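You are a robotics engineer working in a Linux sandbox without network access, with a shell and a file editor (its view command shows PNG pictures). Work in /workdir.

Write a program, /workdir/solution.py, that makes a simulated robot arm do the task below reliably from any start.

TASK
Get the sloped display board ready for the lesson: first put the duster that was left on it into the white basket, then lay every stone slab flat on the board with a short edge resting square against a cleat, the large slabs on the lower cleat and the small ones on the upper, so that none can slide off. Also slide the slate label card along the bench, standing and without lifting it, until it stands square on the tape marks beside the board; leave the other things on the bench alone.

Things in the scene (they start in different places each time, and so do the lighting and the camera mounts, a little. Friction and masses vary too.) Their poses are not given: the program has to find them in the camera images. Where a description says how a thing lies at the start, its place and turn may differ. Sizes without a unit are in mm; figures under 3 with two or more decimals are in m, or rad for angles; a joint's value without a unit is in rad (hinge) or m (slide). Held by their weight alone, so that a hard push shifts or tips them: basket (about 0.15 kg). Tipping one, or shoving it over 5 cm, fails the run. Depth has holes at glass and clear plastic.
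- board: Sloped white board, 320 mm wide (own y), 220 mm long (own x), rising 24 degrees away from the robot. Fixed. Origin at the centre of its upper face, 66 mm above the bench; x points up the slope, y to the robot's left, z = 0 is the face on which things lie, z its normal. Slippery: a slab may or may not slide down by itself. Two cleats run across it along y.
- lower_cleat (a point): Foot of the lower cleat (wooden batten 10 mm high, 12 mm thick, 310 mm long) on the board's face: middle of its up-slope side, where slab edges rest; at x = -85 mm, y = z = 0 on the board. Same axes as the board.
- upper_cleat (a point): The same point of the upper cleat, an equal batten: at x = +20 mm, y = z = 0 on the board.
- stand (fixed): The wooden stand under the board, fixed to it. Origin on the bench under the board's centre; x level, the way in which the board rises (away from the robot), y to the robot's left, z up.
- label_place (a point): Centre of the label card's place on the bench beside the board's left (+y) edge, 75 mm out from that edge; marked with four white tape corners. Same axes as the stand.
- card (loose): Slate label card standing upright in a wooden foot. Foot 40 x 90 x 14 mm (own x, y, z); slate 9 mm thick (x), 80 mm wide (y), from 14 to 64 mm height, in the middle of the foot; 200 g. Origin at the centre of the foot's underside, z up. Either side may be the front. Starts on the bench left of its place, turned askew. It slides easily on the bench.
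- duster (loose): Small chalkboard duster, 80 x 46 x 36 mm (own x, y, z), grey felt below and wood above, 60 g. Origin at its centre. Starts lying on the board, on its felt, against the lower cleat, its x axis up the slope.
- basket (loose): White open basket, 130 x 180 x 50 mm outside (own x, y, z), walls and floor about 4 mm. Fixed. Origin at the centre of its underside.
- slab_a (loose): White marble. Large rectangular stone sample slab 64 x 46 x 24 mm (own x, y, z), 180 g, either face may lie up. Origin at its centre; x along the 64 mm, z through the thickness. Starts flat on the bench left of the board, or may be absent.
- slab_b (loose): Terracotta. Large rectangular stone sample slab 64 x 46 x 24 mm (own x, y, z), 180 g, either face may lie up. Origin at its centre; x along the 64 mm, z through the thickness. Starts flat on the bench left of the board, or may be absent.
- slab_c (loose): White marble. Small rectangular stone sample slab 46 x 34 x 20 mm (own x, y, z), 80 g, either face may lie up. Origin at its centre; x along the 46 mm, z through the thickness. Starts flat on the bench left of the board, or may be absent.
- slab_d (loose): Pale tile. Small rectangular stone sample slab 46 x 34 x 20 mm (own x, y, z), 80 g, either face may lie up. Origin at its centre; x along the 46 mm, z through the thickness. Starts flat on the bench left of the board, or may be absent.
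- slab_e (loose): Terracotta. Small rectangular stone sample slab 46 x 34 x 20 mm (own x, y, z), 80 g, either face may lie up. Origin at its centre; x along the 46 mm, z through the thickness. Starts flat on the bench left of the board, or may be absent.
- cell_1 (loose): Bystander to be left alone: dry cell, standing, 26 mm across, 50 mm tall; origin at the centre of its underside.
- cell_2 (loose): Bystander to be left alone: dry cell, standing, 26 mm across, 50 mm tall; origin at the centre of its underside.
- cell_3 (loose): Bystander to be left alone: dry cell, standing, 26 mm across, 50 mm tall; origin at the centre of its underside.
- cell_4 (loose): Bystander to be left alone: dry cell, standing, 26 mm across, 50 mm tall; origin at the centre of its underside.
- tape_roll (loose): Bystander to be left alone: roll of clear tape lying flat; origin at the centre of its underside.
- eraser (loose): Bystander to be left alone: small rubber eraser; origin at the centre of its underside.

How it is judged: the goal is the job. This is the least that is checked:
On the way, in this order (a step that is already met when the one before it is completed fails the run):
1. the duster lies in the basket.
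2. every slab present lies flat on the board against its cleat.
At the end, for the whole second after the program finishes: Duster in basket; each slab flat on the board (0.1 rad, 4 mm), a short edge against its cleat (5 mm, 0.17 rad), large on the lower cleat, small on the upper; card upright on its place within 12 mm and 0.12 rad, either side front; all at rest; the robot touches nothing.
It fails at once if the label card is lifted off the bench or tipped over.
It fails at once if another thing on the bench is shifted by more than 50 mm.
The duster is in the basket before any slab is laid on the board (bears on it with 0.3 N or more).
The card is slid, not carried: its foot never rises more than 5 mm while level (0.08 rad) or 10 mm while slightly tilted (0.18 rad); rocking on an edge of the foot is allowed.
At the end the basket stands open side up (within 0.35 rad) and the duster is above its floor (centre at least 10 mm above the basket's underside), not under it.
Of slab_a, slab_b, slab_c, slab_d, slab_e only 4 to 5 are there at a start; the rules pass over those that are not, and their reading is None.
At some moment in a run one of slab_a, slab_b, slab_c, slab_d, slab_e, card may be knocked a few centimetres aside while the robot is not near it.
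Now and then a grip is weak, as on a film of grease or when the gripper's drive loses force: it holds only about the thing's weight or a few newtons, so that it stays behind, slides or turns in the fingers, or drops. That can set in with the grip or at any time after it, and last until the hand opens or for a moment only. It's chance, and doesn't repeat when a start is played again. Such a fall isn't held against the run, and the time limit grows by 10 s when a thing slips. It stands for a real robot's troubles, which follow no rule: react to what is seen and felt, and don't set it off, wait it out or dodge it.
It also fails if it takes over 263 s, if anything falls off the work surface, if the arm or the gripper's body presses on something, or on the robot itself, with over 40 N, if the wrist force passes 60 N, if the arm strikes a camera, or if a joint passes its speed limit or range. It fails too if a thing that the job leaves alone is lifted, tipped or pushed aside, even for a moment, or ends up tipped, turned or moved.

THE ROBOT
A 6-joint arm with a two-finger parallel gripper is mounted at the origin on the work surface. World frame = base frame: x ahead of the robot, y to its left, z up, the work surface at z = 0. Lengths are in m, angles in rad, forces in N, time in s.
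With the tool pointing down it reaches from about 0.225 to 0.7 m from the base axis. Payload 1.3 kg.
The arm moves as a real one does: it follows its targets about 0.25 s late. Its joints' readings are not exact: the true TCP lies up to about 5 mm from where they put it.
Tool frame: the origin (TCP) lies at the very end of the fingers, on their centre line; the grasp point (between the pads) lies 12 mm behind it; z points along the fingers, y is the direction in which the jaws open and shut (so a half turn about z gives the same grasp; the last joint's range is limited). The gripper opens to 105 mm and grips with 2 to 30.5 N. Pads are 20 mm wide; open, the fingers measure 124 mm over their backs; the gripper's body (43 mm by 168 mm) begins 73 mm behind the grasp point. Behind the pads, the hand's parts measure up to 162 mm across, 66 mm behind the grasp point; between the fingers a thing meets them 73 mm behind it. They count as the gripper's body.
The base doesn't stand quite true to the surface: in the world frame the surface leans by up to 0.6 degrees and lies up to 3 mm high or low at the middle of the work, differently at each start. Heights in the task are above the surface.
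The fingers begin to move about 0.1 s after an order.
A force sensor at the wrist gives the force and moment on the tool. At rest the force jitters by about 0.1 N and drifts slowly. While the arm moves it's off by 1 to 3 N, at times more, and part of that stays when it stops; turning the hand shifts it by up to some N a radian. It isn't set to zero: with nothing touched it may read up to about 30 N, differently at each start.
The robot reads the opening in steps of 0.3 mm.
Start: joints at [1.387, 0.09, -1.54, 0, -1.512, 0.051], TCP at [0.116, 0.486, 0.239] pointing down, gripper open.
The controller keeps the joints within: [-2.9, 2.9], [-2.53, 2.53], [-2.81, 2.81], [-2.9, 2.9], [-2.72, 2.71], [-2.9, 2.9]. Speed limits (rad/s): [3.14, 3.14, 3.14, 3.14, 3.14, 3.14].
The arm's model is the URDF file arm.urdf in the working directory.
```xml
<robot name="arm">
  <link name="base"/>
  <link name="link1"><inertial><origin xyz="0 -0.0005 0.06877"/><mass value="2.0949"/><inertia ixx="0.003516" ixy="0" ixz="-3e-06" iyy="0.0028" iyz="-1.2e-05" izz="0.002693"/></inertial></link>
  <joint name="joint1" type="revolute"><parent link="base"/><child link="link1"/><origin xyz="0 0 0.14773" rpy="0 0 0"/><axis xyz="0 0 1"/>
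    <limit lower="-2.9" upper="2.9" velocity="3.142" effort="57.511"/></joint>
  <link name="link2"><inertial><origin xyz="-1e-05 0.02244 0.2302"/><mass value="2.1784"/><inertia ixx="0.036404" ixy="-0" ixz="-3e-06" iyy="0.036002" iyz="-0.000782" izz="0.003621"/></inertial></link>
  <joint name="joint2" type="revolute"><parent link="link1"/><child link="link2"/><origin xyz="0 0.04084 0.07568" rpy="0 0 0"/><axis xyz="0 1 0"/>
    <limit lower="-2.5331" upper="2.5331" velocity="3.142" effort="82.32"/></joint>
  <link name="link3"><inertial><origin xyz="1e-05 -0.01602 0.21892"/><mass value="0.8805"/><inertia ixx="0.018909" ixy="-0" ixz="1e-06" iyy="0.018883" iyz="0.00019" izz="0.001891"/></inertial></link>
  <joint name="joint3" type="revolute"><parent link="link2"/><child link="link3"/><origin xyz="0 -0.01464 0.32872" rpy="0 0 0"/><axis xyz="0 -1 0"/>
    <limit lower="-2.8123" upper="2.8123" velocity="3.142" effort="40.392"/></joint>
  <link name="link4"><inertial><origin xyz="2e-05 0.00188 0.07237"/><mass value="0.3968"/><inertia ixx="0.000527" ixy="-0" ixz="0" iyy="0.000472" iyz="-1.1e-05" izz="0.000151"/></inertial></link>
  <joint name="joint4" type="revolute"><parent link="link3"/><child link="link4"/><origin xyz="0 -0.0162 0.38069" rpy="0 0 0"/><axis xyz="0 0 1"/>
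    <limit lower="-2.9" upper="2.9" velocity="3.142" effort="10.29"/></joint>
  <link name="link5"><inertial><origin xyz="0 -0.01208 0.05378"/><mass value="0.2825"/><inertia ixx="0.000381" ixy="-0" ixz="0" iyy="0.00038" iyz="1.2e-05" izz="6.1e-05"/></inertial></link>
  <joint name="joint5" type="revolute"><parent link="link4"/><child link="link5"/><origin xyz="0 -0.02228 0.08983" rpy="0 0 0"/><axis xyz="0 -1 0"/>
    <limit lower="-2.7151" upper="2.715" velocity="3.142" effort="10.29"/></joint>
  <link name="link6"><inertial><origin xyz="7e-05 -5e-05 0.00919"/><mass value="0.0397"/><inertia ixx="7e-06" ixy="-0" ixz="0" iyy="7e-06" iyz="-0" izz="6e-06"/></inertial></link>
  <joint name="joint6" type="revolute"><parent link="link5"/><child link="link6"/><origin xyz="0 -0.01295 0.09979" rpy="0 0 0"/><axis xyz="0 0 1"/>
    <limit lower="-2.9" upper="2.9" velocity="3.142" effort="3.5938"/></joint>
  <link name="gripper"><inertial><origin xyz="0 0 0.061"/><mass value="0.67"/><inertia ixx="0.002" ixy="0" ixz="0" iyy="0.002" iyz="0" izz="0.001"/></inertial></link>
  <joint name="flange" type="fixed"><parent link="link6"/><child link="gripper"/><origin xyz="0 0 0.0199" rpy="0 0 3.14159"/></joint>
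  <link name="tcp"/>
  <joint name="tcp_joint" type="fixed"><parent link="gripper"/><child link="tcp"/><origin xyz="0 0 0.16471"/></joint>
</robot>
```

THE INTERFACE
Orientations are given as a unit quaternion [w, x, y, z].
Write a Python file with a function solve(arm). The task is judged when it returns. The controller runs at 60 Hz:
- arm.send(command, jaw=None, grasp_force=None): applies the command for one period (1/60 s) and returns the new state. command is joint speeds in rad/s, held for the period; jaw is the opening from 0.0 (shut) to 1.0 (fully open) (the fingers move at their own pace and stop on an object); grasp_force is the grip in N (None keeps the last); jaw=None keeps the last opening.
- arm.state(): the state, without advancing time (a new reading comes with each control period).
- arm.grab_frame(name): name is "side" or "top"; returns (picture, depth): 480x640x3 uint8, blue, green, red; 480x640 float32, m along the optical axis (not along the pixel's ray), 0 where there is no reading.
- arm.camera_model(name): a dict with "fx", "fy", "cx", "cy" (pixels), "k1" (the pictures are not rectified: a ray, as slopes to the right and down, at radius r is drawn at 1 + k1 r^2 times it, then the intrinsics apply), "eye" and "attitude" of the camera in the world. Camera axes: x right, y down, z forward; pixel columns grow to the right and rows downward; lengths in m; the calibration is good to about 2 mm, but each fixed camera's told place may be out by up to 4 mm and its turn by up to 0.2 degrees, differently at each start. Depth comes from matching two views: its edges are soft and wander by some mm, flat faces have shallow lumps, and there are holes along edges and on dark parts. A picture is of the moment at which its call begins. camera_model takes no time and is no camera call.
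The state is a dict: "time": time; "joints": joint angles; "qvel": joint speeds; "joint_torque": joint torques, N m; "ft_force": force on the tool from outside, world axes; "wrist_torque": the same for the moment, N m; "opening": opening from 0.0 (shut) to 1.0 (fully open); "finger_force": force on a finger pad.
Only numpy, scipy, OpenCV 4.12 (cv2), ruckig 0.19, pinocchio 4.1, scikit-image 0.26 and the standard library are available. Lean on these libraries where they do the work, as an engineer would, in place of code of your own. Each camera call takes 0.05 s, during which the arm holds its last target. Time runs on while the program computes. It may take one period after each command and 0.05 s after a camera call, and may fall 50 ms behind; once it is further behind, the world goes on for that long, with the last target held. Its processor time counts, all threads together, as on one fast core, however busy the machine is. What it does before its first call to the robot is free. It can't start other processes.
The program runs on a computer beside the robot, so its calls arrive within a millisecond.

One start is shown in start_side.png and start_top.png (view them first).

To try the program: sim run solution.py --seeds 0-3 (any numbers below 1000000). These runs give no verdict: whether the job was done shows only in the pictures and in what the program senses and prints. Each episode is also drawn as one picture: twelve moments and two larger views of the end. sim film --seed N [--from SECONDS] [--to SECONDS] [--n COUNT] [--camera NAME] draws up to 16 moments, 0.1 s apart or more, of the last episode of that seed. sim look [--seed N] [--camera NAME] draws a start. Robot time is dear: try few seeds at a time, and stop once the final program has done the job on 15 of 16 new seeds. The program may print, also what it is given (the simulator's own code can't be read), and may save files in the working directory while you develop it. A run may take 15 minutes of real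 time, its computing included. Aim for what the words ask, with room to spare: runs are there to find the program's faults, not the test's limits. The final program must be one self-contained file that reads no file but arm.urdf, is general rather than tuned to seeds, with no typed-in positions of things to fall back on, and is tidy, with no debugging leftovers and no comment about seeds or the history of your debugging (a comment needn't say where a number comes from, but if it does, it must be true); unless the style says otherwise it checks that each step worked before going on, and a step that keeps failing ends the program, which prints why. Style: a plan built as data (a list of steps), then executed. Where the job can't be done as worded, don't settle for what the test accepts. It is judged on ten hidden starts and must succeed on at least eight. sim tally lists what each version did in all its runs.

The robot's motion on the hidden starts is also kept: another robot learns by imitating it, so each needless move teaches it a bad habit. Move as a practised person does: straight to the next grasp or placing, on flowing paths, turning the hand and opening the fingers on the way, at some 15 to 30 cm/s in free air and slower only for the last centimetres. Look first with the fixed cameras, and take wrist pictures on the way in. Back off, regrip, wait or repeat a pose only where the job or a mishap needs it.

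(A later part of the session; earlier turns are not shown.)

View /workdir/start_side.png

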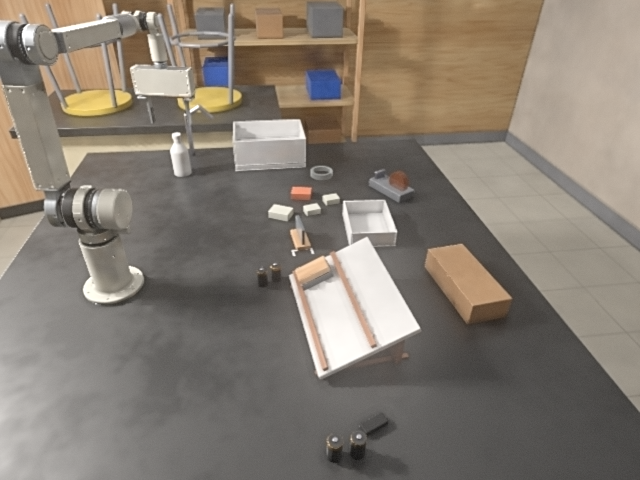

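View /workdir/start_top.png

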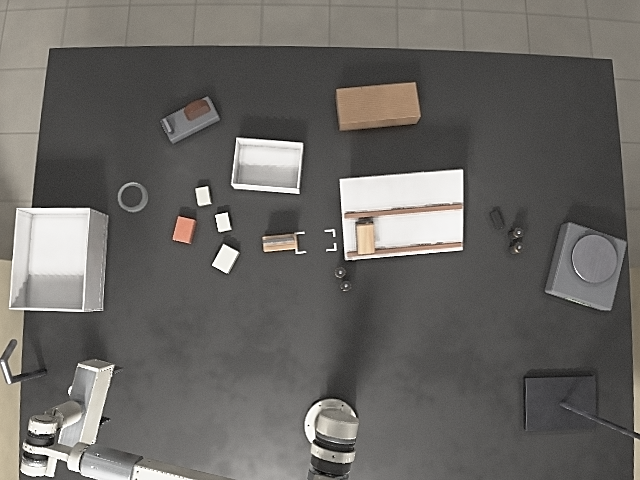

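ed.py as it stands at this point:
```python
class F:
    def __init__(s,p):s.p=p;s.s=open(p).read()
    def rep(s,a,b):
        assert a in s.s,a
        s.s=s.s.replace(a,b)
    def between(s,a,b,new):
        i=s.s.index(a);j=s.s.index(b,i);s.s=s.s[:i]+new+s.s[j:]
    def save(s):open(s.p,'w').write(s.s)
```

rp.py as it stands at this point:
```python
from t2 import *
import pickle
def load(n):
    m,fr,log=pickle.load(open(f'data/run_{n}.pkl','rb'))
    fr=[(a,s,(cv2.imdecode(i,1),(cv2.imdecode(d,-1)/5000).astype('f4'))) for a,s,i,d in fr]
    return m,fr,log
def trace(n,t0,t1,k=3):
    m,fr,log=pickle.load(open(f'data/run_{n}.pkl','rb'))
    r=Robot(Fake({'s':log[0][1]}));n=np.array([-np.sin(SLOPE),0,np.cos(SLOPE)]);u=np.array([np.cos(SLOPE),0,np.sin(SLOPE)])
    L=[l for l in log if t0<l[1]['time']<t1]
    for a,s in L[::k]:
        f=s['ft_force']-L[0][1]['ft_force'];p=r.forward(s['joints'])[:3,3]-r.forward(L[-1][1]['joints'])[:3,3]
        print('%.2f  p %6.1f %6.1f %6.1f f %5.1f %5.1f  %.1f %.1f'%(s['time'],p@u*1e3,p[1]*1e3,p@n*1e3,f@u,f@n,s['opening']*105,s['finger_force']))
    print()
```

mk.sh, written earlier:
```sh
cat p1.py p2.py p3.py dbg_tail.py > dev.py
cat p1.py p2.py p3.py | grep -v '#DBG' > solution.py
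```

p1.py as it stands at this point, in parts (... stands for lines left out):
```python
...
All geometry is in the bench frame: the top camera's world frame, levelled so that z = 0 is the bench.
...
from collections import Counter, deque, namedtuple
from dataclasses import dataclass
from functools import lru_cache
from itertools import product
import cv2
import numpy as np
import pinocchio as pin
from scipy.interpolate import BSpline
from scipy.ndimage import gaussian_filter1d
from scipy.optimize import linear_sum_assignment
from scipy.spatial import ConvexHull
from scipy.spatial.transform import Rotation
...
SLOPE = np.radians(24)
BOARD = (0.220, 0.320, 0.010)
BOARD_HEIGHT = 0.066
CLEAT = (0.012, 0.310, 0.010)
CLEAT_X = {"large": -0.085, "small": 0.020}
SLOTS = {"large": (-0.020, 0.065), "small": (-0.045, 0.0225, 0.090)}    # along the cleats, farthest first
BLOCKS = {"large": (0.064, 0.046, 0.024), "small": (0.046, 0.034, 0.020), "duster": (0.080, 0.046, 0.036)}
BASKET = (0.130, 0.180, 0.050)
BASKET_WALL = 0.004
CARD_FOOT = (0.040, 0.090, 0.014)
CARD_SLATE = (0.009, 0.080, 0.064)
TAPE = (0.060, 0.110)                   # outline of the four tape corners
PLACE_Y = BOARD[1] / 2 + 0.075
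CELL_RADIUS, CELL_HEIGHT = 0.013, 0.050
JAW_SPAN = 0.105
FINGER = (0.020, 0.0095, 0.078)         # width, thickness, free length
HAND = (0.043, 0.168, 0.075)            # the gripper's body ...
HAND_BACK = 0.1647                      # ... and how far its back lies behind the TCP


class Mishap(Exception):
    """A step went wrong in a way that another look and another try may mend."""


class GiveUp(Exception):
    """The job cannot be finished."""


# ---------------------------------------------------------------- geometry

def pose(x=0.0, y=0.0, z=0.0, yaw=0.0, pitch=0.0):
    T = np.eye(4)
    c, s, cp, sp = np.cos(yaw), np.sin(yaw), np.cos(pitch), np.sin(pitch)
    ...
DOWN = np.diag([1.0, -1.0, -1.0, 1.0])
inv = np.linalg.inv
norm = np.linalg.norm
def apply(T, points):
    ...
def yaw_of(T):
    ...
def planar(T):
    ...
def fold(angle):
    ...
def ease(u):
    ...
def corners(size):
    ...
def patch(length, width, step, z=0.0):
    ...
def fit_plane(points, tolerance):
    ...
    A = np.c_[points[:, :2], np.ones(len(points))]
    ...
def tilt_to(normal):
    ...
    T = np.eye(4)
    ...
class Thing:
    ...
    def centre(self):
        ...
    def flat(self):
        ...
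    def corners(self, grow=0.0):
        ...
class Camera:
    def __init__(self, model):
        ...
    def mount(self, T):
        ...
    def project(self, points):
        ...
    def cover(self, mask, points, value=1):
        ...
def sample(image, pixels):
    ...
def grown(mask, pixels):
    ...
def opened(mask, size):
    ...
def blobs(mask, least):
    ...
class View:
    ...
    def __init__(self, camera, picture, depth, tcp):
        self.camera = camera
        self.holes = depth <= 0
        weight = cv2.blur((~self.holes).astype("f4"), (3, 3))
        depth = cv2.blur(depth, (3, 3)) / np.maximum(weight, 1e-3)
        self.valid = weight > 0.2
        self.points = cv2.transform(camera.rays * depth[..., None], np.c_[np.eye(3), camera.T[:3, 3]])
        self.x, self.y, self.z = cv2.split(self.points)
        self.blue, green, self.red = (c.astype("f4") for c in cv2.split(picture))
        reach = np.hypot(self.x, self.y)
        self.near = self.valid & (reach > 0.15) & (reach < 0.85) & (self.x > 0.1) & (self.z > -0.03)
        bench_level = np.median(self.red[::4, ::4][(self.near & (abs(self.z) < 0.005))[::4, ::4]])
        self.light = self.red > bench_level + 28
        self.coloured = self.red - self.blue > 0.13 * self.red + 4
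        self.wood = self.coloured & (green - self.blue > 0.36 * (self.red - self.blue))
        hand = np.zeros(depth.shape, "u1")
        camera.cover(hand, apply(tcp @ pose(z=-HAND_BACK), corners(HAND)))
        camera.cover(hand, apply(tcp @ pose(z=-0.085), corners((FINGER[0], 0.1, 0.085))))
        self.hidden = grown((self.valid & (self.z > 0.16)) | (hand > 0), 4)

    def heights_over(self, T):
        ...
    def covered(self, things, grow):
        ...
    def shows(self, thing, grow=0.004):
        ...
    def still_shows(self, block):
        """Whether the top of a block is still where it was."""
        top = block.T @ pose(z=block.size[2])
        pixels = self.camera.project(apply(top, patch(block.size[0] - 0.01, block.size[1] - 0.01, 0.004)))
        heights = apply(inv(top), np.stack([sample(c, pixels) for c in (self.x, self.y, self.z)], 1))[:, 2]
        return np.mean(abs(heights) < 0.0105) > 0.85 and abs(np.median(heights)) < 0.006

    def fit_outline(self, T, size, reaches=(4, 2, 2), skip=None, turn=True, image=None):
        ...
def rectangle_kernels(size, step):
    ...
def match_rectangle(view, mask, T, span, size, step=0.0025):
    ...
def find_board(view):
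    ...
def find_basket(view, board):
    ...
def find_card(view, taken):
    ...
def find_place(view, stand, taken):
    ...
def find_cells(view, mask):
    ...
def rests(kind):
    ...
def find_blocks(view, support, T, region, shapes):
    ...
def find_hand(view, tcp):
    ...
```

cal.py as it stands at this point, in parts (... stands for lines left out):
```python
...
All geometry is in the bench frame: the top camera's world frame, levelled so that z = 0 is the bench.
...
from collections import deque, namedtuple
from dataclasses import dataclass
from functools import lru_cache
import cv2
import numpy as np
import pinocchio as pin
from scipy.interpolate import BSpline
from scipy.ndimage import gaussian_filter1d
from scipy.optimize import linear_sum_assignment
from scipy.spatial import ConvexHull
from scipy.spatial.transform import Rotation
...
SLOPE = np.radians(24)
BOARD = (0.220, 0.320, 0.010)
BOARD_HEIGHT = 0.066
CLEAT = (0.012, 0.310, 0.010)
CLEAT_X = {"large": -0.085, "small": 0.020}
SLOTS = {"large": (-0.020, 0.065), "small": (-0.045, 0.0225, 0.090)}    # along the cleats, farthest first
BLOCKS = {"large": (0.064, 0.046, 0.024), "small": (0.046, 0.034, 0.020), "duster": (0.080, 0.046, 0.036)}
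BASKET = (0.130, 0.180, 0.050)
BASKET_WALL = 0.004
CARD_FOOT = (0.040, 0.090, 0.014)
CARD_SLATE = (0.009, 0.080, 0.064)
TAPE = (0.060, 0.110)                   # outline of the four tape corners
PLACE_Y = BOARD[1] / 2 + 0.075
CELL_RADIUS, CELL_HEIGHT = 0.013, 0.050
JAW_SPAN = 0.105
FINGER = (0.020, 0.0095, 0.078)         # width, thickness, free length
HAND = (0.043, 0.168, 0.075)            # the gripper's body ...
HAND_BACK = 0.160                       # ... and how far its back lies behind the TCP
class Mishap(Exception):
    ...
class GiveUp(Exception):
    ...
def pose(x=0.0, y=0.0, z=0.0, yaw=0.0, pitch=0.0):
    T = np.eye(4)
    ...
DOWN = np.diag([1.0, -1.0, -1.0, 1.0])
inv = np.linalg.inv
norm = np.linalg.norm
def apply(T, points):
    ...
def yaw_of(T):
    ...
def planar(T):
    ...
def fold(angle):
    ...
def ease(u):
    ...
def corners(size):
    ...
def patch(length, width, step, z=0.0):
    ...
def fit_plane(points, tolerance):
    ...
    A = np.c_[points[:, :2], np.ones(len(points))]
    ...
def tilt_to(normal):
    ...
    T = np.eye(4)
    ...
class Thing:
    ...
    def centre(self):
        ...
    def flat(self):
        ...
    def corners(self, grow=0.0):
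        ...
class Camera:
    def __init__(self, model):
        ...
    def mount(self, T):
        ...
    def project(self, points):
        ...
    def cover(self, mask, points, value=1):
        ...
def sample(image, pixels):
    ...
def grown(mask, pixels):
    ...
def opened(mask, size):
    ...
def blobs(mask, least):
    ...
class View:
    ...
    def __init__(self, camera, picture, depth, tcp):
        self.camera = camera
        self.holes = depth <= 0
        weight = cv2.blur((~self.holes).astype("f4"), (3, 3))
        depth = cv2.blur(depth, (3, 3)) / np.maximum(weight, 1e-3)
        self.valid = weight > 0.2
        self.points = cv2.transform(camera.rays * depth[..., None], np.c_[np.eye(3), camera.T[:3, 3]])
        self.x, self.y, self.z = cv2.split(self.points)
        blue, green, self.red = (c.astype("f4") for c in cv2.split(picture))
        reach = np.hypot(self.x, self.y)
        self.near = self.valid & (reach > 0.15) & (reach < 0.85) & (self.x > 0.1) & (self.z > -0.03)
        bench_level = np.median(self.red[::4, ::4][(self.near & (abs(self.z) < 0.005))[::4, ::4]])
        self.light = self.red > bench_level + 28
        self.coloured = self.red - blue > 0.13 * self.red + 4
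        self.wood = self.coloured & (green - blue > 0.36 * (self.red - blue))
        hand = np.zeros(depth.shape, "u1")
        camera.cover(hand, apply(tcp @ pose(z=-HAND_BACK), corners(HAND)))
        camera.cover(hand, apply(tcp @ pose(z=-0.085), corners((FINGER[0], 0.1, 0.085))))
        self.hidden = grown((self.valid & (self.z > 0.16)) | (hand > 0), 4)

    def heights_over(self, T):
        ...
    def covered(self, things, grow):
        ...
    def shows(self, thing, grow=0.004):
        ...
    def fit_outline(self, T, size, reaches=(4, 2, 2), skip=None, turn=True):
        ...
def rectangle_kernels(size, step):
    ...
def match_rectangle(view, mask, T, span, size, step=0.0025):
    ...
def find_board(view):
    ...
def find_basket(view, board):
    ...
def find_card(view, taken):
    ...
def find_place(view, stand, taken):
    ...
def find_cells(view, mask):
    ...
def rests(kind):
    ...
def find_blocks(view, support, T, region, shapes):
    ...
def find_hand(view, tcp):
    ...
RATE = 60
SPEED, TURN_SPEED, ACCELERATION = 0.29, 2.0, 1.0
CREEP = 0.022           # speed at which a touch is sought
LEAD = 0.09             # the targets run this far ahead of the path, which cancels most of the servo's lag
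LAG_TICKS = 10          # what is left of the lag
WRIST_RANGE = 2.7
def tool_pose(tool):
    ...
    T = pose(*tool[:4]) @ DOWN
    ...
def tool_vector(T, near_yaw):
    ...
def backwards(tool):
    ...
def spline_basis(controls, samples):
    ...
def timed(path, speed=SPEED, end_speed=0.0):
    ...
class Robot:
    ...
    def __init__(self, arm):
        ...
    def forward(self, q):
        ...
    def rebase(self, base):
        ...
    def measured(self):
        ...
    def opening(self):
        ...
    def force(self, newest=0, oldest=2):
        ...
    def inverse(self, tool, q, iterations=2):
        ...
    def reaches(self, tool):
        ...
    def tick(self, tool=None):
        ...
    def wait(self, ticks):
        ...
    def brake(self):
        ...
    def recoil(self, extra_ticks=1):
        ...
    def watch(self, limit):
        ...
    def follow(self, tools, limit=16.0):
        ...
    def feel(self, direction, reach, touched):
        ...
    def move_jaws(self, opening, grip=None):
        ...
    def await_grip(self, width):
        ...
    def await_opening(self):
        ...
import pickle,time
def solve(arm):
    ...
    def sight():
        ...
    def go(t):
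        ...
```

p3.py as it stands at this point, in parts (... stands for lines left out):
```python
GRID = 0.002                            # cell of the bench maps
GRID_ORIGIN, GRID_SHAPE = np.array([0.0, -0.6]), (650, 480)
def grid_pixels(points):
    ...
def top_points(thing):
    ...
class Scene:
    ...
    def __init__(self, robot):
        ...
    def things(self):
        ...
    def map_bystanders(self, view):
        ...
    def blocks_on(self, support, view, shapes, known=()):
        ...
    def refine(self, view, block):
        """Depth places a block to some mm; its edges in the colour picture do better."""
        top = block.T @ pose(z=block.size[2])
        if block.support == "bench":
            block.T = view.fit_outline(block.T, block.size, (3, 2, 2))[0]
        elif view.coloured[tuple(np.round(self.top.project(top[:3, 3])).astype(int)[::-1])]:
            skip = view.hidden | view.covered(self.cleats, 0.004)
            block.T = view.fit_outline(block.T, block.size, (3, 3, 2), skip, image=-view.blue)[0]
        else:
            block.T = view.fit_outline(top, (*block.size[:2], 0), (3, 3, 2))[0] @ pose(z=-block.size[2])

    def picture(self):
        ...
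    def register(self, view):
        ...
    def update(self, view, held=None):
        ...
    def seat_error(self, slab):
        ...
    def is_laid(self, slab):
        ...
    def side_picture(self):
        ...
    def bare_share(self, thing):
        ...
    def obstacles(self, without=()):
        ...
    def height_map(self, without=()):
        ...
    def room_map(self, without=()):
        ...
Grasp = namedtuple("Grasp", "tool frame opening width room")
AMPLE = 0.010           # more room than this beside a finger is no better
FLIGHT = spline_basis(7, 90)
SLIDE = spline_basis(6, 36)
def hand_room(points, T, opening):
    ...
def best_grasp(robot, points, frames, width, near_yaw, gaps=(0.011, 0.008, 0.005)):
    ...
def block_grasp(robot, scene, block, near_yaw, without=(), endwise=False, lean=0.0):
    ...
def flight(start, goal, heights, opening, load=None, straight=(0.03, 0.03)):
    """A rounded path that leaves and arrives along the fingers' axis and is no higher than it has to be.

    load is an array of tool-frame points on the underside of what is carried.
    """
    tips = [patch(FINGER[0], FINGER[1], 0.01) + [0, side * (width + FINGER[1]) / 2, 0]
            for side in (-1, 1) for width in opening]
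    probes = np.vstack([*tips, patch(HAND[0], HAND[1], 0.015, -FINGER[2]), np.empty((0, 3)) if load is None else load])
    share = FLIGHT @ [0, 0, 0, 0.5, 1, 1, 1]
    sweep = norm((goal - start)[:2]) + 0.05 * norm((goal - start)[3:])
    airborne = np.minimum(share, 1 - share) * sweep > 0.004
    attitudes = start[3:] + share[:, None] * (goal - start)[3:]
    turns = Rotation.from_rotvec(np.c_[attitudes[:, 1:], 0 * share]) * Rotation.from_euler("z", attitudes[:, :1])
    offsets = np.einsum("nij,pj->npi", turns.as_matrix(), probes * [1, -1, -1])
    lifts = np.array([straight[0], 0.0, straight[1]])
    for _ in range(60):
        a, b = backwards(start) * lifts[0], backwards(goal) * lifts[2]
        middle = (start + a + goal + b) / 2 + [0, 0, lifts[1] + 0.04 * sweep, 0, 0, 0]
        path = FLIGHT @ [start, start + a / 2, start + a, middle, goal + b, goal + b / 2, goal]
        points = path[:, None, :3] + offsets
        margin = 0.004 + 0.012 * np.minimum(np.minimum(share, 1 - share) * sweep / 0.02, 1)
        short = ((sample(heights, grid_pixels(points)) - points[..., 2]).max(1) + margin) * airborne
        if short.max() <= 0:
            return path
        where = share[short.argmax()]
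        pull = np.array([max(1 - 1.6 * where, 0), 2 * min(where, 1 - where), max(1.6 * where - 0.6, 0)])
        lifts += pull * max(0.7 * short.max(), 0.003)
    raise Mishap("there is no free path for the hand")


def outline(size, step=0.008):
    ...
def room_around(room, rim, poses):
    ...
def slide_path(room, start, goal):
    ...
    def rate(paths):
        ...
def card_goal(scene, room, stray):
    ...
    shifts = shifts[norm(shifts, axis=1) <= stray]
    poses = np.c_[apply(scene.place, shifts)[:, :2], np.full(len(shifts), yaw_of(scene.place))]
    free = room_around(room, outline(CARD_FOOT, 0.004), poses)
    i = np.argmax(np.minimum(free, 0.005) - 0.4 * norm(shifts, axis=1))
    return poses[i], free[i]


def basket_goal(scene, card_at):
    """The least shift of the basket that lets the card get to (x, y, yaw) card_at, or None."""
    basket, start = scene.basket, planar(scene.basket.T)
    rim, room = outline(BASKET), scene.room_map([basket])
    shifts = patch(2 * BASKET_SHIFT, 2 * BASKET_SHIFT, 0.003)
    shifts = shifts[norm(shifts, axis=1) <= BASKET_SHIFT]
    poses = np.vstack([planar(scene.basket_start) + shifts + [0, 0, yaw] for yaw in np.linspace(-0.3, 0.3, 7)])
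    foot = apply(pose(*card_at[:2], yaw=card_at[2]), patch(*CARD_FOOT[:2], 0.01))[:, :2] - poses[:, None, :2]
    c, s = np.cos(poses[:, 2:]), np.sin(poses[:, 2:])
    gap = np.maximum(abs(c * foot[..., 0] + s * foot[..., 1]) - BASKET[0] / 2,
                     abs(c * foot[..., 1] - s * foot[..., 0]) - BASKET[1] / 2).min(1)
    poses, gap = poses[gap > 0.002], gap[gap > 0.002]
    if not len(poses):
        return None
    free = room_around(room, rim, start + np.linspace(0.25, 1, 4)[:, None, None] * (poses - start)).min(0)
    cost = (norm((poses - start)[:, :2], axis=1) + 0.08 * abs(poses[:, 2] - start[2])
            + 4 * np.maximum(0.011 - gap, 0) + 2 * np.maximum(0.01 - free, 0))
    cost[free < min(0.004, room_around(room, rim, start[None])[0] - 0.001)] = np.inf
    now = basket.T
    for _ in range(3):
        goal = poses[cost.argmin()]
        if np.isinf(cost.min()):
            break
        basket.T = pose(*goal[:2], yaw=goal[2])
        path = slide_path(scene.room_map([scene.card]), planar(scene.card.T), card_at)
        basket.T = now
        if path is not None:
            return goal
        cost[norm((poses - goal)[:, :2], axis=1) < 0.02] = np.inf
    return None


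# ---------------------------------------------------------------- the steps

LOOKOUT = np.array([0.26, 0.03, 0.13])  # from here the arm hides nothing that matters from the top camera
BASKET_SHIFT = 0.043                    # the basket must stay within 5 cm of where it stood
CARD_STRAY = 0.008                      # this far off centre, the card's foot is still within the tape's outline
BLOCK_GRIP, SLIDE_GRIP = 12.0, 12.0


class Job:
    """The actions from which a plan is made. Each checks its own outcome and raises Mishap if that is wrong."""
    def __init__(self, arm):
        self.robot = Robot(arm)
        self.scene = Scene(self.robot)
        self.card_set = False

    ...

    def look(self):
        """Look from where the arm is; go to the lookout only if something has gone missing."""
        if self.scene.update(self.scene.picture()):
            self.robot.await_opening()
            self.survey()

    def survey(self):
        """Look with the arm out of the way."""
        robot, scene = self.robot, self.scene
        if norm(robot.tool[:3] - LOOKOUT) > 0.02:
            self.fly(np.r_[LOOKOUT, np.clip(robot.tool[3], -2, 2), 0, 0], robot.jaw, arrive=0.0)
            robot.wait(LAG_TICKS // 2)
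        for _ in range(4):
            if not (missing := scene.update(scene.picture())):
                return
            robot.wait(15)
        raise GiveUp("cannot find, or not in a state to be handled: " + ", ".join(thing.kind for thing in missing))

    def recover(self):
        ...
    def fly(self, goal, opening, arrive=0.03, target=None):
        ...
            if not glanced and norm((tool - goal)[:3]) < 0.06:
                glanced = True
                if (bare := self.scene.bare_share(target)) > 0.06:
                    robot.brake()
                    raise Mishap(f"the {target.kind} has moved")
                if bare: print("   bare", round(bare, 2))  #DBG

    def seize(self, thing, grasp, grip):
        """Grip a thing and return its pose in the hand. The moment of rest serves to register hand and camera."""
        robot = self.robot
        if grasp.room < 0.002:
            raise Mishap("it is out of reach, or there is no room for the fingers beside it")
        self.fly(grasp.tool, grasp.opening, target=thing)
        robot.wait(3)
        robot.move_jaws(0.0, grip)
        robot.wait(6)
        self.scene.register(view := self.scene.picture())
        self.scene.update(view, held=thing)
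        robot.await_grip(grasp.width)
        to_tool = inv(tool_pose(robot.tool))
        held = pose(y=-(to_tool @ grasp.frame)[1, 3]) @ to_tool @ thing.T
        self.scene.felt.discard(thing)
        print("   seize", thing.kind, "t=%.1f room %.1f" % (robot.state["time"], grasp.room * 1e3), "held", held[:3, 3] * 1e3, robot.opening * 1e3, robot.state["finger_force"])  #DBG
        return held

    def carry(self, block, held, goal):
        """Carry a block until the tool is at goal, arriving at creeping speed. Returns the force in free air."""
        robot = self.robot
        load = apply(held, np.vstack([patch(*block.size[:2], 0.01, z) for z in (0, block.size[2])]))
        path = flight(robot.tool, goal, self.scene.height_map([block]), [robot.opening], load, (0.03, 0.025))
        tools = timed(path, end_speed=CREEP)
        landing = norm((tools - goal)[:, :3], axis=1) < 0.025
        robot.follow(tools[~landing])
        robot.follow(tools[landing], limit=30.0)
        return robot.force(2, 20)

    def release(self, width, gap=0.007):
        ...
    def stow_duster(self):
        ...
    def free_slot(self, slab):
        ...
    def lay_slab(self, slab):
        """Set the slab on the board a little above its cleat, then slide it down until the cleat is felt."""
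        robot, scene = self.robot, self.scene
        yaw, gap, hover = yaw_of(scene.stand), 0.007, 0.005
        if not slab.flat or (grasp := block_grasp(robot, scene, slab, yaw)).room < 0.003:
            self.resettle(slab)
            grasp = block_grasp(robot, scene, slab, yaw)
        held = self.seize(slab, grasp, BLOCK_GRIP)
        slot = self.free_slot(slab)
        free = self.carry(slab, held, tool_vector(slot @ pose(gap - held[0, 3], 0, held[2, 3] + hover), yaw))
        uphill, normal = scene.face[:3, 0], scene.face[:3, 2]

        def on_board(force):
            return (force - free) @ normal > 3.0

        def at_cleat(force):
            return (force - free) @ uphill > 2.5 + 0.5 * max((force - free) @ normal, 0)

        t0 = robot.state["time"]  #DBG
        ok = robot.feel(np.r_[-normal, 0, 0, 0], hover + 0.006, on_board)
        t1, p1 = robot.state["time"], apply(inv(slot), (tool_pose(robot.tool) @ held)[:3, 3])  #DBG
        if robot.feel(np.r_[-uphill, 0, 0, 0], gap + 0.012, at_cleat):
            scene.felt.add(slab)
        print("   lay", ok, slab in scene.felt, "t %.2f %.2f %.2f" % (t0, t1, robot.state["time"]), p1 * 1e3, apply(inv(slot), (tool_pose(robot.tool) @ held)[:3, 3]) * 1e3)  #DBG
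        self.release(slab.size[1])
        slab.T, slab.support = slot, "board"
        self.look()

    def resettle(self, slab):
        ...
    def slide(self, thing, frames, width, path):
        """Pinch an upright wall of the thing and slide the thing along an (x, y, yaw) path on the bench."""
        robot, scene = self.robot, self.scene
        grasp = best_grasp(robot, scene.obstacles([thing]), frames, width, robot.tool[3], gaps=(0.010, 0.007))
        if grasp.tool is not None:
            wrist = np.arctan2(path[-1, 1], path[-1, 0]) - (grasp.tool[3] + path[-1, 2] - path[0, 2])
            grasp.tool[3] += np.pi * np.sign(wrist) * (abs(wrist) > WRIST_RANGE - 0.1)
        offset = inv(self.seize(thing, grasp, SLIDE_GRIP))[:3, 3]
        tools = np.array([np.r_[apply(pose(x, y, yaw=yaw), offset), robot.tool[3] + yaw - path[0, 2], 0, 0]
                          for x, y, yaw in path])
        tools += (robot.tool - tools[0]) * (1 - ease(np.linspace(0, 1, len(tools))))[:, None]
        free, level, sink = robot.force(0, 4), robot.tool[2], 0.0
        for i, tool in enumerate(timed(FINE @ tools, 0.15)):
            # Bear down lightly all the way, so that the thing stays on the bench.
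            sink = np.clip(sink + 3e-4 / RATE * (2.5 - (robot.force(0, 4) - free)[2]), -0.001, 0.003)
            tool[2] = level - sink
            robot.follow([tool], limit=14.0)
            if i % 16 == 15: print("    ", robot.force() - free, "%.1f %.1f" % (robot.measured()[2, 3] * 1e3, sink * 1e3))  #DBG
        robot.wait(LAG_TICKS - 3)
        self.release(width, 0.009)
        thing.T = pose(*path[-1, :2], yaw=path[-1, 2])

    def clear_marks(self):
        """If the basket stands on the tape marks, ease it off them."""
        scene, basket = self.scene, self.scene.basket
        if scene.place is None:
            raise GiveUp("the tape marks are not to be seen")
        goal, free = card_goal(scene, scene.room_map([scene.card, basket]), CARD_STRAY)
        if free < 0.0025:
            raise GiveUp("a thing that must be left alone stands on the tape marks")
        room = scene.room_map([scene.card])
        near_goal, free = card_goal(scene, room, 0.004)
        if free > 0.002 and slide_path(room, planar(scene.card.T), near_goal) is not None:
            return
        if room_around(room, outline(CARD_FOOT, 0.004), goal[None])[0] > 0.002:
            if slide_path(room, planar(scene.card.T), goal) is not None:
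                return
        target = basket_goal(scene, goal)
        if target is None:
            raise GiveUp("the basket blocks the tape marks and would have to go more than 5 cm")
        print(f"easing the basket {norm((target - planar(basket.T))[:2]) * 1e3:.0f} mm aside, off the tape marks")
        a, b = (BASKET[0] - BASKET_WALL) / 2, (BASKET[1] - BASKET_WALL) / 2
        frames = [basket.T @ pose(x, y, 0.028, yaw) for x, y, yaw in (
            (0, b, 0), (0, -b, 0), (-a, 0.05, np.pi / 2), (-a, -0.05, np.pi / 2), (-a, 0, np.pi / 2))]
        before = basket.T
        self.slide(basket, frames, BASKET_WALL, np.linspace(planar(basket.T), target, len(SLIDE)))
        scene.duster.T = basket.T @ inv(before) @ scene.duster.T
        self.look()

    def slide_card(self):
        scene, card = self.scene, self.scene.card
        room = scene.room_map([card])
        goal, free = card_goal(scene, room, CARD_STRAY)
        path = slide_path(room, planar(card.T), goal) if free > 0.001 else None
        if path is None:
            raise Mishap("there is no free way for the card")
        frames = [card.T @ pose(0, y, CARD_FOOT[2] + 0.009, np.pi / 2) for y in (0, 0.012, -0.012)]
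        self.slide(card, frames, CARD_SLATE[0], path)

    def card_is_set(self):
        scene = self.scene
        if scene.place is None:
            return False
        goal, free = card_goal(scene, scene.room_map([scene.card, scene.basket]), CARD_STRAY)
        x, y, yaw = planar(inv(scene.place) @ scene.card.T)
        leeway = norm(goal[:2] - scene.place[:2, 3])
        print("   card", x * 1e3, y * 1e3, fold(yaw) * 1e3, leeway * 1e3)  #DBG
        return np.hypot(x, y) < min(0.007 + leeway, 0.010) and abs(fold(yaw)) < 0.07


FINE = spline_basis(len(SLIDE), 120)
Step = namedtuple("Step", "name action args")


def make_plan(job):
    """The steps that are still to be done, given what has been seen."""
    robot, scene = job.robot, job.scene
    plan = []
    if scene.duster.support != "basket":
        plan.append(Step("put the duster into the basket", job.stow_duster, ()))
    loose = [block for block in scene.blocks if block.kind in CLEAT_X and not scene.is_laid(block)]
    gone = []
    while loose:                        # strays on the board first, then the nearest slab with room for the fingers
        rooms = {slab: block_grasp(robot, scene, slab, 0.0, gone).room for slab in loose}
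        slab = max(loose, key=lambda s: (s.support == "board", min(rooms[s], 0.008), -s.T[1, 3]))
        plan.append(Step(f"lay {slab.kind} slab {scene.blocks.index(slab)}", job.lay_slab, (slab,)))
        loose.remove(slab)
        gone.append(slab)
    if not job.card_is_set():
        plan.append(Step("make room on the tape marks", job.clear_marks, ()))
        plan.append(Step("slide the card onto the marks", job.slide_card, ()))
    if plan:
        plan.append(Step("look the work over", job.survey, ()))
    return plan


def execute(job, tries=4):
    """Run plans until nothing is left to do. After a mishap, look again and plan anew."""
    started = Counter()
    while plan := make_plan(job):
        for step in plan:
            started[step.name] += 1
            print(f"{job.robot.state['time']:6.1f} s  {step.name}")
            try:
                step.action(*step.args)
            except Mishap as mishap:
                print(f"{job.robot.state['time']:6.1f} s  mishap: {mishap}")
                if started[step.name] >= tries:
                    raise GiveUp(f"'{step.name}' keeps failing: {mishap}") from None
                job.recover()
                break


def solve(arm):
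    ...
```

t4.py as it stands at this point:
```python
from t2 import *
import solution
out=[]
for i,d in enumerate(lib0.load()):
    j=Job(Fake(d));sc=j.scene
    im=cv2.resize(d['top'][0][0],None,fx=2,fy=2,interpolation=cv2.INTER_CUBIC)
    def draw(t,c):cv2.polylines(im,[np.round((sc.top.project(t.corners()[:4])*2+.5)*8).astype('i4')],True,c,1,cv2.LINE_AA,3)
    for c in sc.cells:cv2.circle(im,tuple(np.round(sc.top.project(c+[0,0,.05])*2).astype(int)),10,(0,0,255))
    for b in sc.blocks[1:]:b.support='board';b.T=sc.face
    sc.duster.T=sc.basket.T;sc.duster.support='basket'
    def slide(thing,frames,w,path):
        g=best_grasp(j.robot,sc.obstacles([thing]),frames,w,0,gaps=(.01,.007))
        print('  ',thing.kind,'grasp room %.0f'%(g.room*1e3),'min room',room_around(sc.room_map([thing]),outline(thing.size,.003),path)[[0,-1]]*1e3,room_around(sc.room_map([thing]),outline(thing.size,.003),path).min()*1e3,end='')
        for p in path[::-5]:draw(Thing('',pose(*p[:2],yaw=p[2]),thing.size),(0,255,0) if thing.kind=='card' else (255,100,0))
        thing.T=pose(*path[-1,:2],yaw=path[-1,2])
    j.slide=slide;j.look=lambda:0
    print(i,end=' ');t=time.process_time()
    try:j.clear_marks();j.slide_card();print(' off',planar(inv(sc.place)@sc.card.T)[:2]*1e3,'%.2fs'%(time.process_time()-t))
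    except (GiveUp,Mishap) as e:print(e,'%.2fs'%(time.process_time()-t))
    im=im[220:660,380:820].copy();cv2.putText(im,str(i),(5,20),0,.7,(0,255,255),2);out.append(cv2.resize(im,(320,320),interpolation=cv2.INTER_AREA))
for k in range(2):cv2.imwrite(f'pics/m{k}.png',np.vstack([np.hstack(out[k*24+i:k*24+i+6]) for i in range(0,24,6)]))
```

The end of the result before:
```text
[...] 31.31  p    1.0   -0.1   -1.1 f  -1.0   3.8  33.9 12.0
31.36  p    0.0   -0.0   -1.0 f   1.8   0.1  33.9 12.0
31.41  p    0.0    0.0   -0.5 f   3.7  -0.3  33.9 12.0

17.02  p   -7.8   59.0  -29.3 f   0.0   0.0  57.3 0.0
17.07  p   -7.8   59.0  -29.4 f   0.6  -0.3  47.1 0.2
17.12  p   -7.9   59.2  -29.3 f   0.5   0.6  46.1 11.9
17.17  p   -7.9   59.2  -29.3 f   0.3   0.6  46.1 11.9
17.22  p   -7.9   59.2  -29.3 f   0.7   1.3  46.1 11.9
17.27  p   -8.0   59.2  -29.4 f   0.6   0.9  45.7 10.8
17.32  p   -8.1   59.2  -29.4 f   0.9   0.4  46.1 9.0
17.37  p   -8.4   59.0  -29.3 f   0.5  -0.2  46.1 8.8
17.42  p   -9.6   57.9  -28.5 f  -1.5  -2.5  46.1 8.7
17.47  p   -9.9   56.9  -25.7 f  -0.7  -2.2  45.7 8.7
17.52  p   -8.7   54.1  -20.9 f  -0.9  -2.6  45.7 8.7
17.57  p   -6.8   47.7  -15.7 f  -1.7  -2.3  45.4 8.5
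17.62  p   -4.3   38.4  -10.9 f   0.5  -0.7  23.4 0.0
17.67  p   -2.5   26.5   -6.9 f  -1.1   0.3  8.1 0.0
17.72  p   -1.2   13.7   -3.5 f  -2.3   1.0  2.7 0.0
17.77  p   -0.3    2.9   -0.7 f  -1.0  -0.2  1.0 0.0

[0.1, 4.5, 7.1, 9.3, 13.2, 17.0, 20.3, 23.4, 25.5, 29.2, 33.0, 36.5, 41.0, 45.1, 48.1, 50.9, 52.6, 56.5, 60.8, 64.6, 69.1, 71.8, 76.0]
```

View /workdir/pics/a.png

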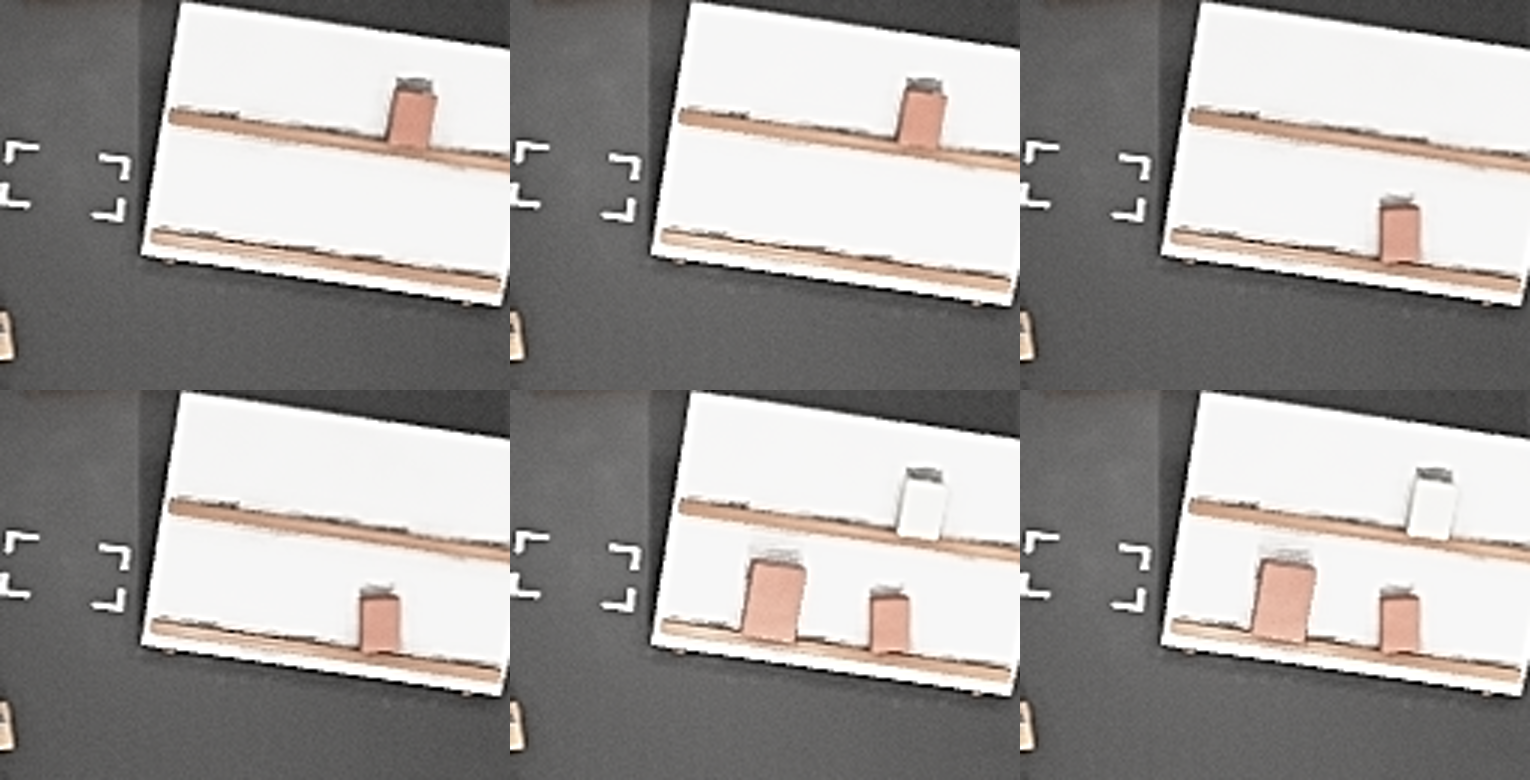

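```bash
cd /workdir; python3 - <<'E'
from ed import F
f=F('p1.py')
f.rep("        self.blue, green, self.red = (","        blue, green, self.red = (")
f.rep("self.red - self.blue","self.red - blue");f.rep("green - self.blue","green - blue")
f.rep("        self.coloured = self.red - blue >","        self.redness = 2 * self.red - green - blue\n        self.coloured = self.red - blue >")
f.rep('''class GiveUp(Exception):
    """The job cannot be finished."""
''','''class Blocked(Exception):
    """The card cannot get to its marks without disturbing more than is allowed."""


class GiveUp(Exception):
    """The job cannot be finished."""
''')
f.save()
f=F('p3.py')
f.rep("image=-view.blue","image=view.redness")
f.rep('''        top = block.T @ pose(z=block.size[2])
        if block.support == "bench":''','''        top = block.T @ pose(z=block.size[2])
        if block.kind == "duster":      # its felt and its pale wood give no clean edge
            return
        if block.support == "bench":''')
f.rep("        margin = 0.004 + 0.012 * np.minimum(np.minimum(share, 1 - share) * sweep / 0.02, 1)\n","")
f.rep("    airborne = np.minimum(share, 1 - share) * sweep > 0.004\n","""    aside = np.minimum(share, 1 - share) * sweep
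    margin = np.interp(aside, [0, 0.02, 0.06], [0.004, 0.015, 0.016 if load is None else 0.028])
""")
f.rep("+ margin) * airborne","+ margin) * (aside > 0.004)")
f.rep("hover + 0.006, on_board","hover + 0.003, on_board")
f.rep("robot.tool[2], 0.0\n","robot.tool[2], -0.0004\n");f.rep("sink + 3e-4","sink + 5e-4");f.rep("-0.001, 0.003)","-0.0018, 0.003)")
f.between("    def survey(self)","    def seize(",'''    def survey(self, rise=0.03):
        """Look with the arm out of the way."""
        robot, scene = self.robot, self.scene
        if norm(robot.tool[:3] - LOOKOUT) > 0.02:
            self.fly(np.r_[LOOKOUT, np.clip(robot.tool[3], -2, 2), 0, 0], robot.jaw, straight=(rise, 0.0))
            robot.wait(LAG_TICKS // 2)
        for _ in range(4):
            if not (missing := scene.update(scene.picture())):
                return
            robot.wait(15)
        raise GiveUp("lost, or lying so that it cannot be handled: " + ", ".join(thing.kind for thing in missing))

    def recover(self):
        """Let go, rise clear of whatever may have moved, and look."""
        if self.robot.jaw == 0:
            self.release(self.robot.opening)
        self.survey(rise=max(0.03, 0.12 - self.robot.tool[2]))

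    # -- moving

    def fly(self, goal, opening, straight=(0.03, 0.03), target=None):
        """Move the empty hand. The fingers take their next opening on the way, and a glance checks the target."""
        robot, start = self.robot, self.robot.tool
        tools = timed(flight(start, goal, self.scene.height_map(), (robot.jaw, opening), straight=straight))
        robot.await_opening()
        glance = target is not None and target.support == "bench" and target is not self.scene.basket
        for tool in tools:
            gone, to_go = norm((tool - start)[:3]), norm((tool - goal)[:3])
            if gone > 0.035 or (gone > 0.02 and opening > robot.jaw):
                robot.jaw = opening
            robot.follow([tool])
            if glance and to_go < 0.065:
                glance = False
                if (bare := self.scene.bare_share(target)) > 0.06:
                    robot.brake()
                    raise Mishap(f"the {target.kind} has moved")
                if bare: print("   bare", round(bare, 2))  #DBG

''')
f.rep('''        landing = norm((tools - goal)[:, :3], axis=1) < 0.025
        robot.follow(tools[~landing])
        robot.follow(tools[landing], limit=30.0)
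''','''        robot.follow(tools, limit=25.0)
''')
f.rep('''        yaw, gap, hover = yaw_of(scene.stand), 0.007, 0.005
''','''        yaw, gap, hover = yaw_of(scene.stand), 0.007, 0.005
        if scene.duster.support != "basket":
            raise Mishap("the duster is not in the basket")
''')
f.rep("            robot.follow([tool], limit=14.0)\n","            thing.T = pose(tool[0], tool[1], yaw=tool[3] - turn) @ pose(*-offset[:2])\n            robot.follow([tool], limit=14.0)\n")
f.rep("        thing.T = pose(*path[-1, :2], yaw=path[-1, 2])\n","")
f.rep("robot.tool[3] + yaw - path[0, 2], 0, 0]\n                          for x, y, yaw in path])","yaw + turn, 0, 0] for x, y, yaw in path])")
f.rep("        tools = np.array([np.r_[apply(pose(x, y, yaw=yaw), offset)","        turn = robot.tool[3] - path[0, 2]\n        tools = np.array([np.r_[apply(pose(x, y, yaw=yaw), offset)")
f.between("def basket_goal","# ---------------------------------------------------------------- the steps",'''def card_route(scene, stray):
    """A path that takes the card onto its marks, or None."""
    room = scene.room_map([scene.card])
    goal, free = card_goal(scene, room, stray)
    return slide_path(room, planar(scene.card.T), goal) if free > 0.002 else None


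def basket_goal(scene, card_at):
    """The least shift of the basket that lets the card get to about (x, y, yaw) card_at, or None."""
    basket, start = scene.basket, planar(scene.basket.T)
    rim, room = outline(BASKET), scene.room_map([basket])
    shifts = patch(2 * BASKET_SHIFT, 2 * BASKET_SHIFT, 0.003)
    shifts = shifts[norm(shifts, axis=1) <= BASKET_SHIFT]
    poses = np.vstack([planar(scene.basket_start) + shifts + [0, 0, yaw] for yaw in np.linspace(-0.4, 0.4, 9)])
    foot = apply(pose(*card_at[:2], yaw=card_at[2]), patch(*CARD_FOOT[:2], 0.01))[:, :2] - poses[:, None, :2]
    c, s = np.cos(poses[:, 2:]), np.sin(poses[:, 2:])
    gap = np.maximum(abs(c * foot[..., 0] + s * foot[..., 1]) - BASKET[0] / 2,
                     abs(c * foot[..., 1] - s * foot[..., 0]) - BASKET[1] / 2).min(1)
    poses, gap = poses[gap > -0.003], gap[gap > -0.003]
    if not len(poses):
        return None
    free = room_around(room, rim, start + np.linspace(0.25, 1, 4)[:, None, None] * (poses - start)).min(0)
    cost = (norm((poses - start)[:, :2], axis=1) + 0.15 * abs(poses[:, 2] - start[2])
            + 2 * np.maximum(0.010 - gap, 0) + 5 * np.maximum(0.004 - gap, 0) + 2 * np.maximum(0.01 - free, 0))
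    cost[free < min(0.004, room_around(room, rim, start[None])[0] - 0.001)] = np.inf
    now = basket.T
    for _ in range(4):
        if np.isinf(cost.min()):
            break
        goal = poses[cost.argmin()]
        basket.T = pose(*goal[:2], yaw=goal[2])
        route, basket.T = card_route(scene, CARD_STRAY), now
        if route is not None:
            return goal
        cost[norm((poses - goal)[:, :2], axis=1) < 0.015] = np.inf
    return None


''')
f.rep("BASKET_SHIFT = 0.043 ","BASKET_SHIFT = 0.045 ")
f.rep("        self.card_set = False\n","        self.basket_eased = False\n        self.blocked = None\n")
f.between("        if scene.place is None:\n            raise GiveUp(\"the tape","        print(f\"easing",'''        if scene.place is None:
            raise Blocked("the tape marks are not to be seen")
        if card_route(scene, CARD_STRAY if self.basket_eased else CARD_STRAY / 2) is not None:
            return
        goal, free = card_goal(scene, scene.room_map([scene.card, basket]), CARD_STRAY)
        if free <= 0.002:
            raise Blocked("a thing that must be left alone stands on the tape marks")
        if room_around(scene.room_map([scene.card]), outline(CARD_FOOT), goal[None])[0] > 0.002:
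            if card_route(scene, CARD_STRAY) is not None:
                return
        target = basket_goal(scene, goal)
        if target is None:
            raise Blocked("the basket is in the card's way and would have to be shifted by more than 5 cm")
''')
f.rep("        scene.duster.T = basket.T @ inv(before) @ scene.duster.T\n","        scene.duster.T, self.basket_eased = basket.T @ inv(before) @ scene.duster.T, True\n")
f.between("        room = scene.room_map([card])\n","            raise Mishap(\"there is no free way",'''        path = card_route(scene, CARD_STRAY)
        if path is None:
''')
f.rep("        goal, free = card_goal(scene, scene.room_map([scene.card, scene.basket]), CARD_STRAY)\n        x, y, yaw","        goal, _ = card_goal(scene, scene.room_map([scene.card]), CARD_STRAY)\n        x, y, yaw")
f.rep("np.hypot(x, y) < min(0.007 + leeway, 0.010)","np.hypot(x, y) < min(0.006 + leeway, 0.010)")
f.rep("    if not job.card_is_set():","    if not job.blocked and not job.card_is_set():")
f.s=f.s[:f.s.index("def execute")]+'''def execute(job, tries=5):
    """Run plans until nothing is left to do. After a mishap, look again and plan anew."""
    started = Counter()
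    while plan := make_plan(job):
        for step in plan:
            started[step.name] += 1
            if started[step.name] > tries:
                raise GiveUp(f"'{step.name}' keeps failing")
            print(f"{job.robot.state['time']:6.1f} s  {step.name}")
            try:
                step.action(*step.args)
            except Mishap as mishap:
                print(f"{job.robot.state['time']:6.1f} s  mishap: {mishap}")
                job.recover()
                break
            except Blocked as reason:
                job.blocked = reason
                job.survey()
                break
    if job.blocked:
        raise GiveUp(f"duster and slabs are in place, but the card is not: {job.blocked}")


def solve(arm):
    try:
        execute(Job(arm))
        print("done")
    except (GiveUp, Mishap) as reason:
        print(f"stopped: {reason}")
'''
f.save()
E
sh mk.sh; export OMP_NUM_THREADS=1 OPENBLAS_NUM_THREADS=1; sed -i 's/(GiveUp,Mishap)/(GiveUp,Mishap,Blocked)/' t4.py; python3 t4.py | grep -A1 -E "basket|alone|way"
cat > t8.py <<'E'
from rp import *
import glob
E=[]
for p in glob.glob('data/run_*.pkl'):
    m,fr,log=load(p[9:-4])
    class A:
        def state(s):return s.f[1]
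        def camera_model(s,n):return m[n]
        def grab_frame(s,n):return s.f[2] if n=='top' else fr[1][2]
    if fr[0][1]['time']>1:continue
    a=A();a.f=fr[0];j=Job(a);sc=j.scene
    for f in fr:
        if f[0]=='top' and f[1]['time']>12:
            a.f=f;j.robot.state=f[1];v=sc.picture()
            for b in sc.blocks_on('board',v,{s:k for k in CLEAT_X for s in rests(k)}):
                if v.shows(b,.008):
                    e=sc.seat_error(b)*1e3;E.append(e)
                    if abs(e[0])>2 or abs(e[1])>1 or abs(e[2])>70 or not b.flat or not v.still_shows(b):print(p,round(f[1]['time'],1),b.kind,b.flat,e,v.still_shows(b))
print(len(E),np.median(np.abs(E),0))
E
python3 t8.py
```

```text
0 easing the basket 42 mm aside, off the tape marks
   basket grasp room 10 min room [56.3 56.5] 56.3125   card grasp room 10 min room [55.3  9.8] 9.8125 off [-0.  0.] 0.09s
1    card grasp room 10 min room [49.1 29.5] 29.500002 off [0. 0.] 0.05s
--
7 the basket is in the card's way and would have to be shifted by more than 5 cm 0.02s
8    card grasp room 10 min room [148.7  29.2] 29.212114 off [0. 0.] 0.05s
--
14 the basket is in the card's way and would have to be shifted by more than 5 cm 0.02s
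15    card grasp room 10 min room [41.8 29.1] 29.07287 off [-0. -0.] 0.05s
--
18 easing the basket 42 mm aside, off the tape marks
   basket grasp room 10 min room [45.6 62.4] 45.625   card grasp room 10 min room [39.7 10.1] 6.2943816 off [0. 0.] 0.24s
19    card grasp room 10 min room [146.4  29. ] 29.000002 off [0. 0.] 0.05s
20 a thing that must be left alone stands on the tape marks 0.01s
21    card grasp room 10 min room [71.3 29.1] 29.125 off [0. 0.] 0.05s
--
23 easing the basket 42 mm aside, off the tape marks
   basket grasp room 10 min room [30.3 35.9] 30.34748   card grasp room 10 min room [84.2  9.7] 9.6875 off [0. 0.] 0.09s
24    card grasp room 10 min room [61.8 30.6] 30.562502 off [0. 0.] 0.05s
--
26 easing the basket 39 mm aside, off the tape marks
   basket grasp room 10 min room [31.3 27.3] 27.3125   card grasp room 10 min room [142.3   8.2] 8.212112 off [ 0. -0.] 0.09s
27    card grasp room 10 min room [113.   29.1] 29.062502 off [0. 0.] 0.05s
--
36 a thing that must be left alone stands on the tape marks 0.01s
37    card grasp room 10 min room [50.  29.3] 29.250002 off [0. 0.] 0.05s
38 the basket is in the card's way and would have to be shifted by more than 5 cm 0.02s
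39    card grasp room 10 min room [91.5 29.1] 29.062502 off [0. 0.] 0.05s
40 easing the basket 45 mm aside, off the tape marks
   basket grasp room 10 min room [55.5 29.9] 29.904942   card grasp room 10 min room [96.6  6.9] 6.8750005 off [-0.  0.] 0.09s
41    card grasp room 10 min room [28.7  4.9] 4.875 off [ 5. -1.] 0.05s
--
43 the basket is in the card's way and would have to be shifted by more than 5 cm 0.02s
44    card grasp room 10 min room [66.  29.4] 29.375 off [0. 0.] 0.06s
--
46 easing the basket 33 mm aside, off the tape marks
   basket grasp room 10 min room [55.5 55.5] 55.5   card grasp room 10 min room [29.2 10.8] 10.812501 off [0. 0.] 0.10s
47    card grasp room 10 min room [49.9 15.7] 15.6752205 off [0. 0.] 0.05s
data/run_3553176.pkl 15.7 small True [-2.7 -0.  14.4] True
data/run_3553176.pkl 21.9 small True [-2.2 -0.  27.9] True
data/run_3553176.pkl 25.3 small True [-2.8 -0.   5.2] True
data/run_3553176.pkl 28.5 large True [-2.3 -0.  18.4] True
data/run_3553176.pkl 28.5 small True [-2.6 -0.  25.4] True
data/run_3553176.pkl 32.0 small True [-2.3 -0.  24.8] True
data/run_3553176.pkl 34.9 large True [-2.6 -0.  29.3] True
data/run_3553176.pkl 34.9 small True [-2.8 -0.  14.9] True
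data/run_3553176.pkl 40.5 large True [-2.9  0.  16.9] True
data/run_3553176.pkl 40.5 small True [-2.8 -0.  20.7] True
data/run_3553176.pkl 43.9 large True [-2.   0.  11.3] True
data/run_3553176.pkl 43.9 small True [-2.4 -0.  24. ] True
data/run_3441359.pkl 15.0 small True [-2.1  0.  20.9] True
data/run_3441359.pkl 21.4 large True [-3.   0.  11.4] True
data/run_3441359.pkl 21.4 small True [-2.2  0.  22.6] True
data/run_3441359.pkl 27.7 large True [-3.5  0.  11.3] True
data/run_3441359.pkl 27.7 small True [-2.1  0.  31.9] True
data/run_3441359.pkl 34.8 large True [-3.3  0.   5. ] True
data/run_3441359.pkl 34.8 small True [-2.   0.  24.9] True
data/run_3441359.pkl 41.3 large True [-2.5  0.  -0.9] True
data/run_3441359.pkl 45.2 large True [-3.3  0.   5.2] True
data/run_3591239.pkl 17.1 small True [-2.  -0.  38.4] True
data/run_3591239.pkl 25.0 small True [-2.1  0.  28.8] True
data/run_3591239.pkl 33.1 small True [-2.1 -0.   8.5] True
data/run_3591239.pkl 42.9 small True [-2.1 -0.  35. ] True
data/run_3439182.pkl 29.2 small True [-103.4    0.   178.9] True
data/run_3439182.pkl 36.5 large True [-2.6  0.   7.3] True
data/run_3439182.pkl 36.5 small True [-103.3    0.   210.7] True
data/run_3439182.pkl 41.0 large True [-2.8 -0.   0.4] True
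data/run_3439182.pkl 45.1 large True [-2.4  0.  -0.1] True
data/run_3439182.pkl 45.1 small True [-103.1    0.   209.2] True
data/run_3439182.pkl 48.1 large True [-2.4  0.   1.3] True
data/run_3439182.pkl 48.1 small True [-103.3    0.   210.7] True
data/run_3439182.pkl 56.5 large True [-2.6  0.  -3.1] True
data/run_3439182.pkl 56.5 small True [-6.   7.3 34.9] False
data/run_3439182.pkl 64.6 large True [-2.7 -0.   8.3] True
data/run_3439182.pkl 64.6 small True [-6.8 -0.  18.1] True
data/run_3439182.pkl 69.1 small True [-7.2  0.  45.7] True
data/run_3439182.pkl 71.8 large True [-2.2  0.  -0.3] True
data/run_3439182.pkl 71.8 small True [-5.7  6.8 11.7] False
data/run_3439182.pkl 76.0 large True [-2.4  0.  -3.6] True
data/run_3439182.pkl 76.0 small True [-5.8  6.6 34.2] False
95 [ 1.5  0.  13.8]
```

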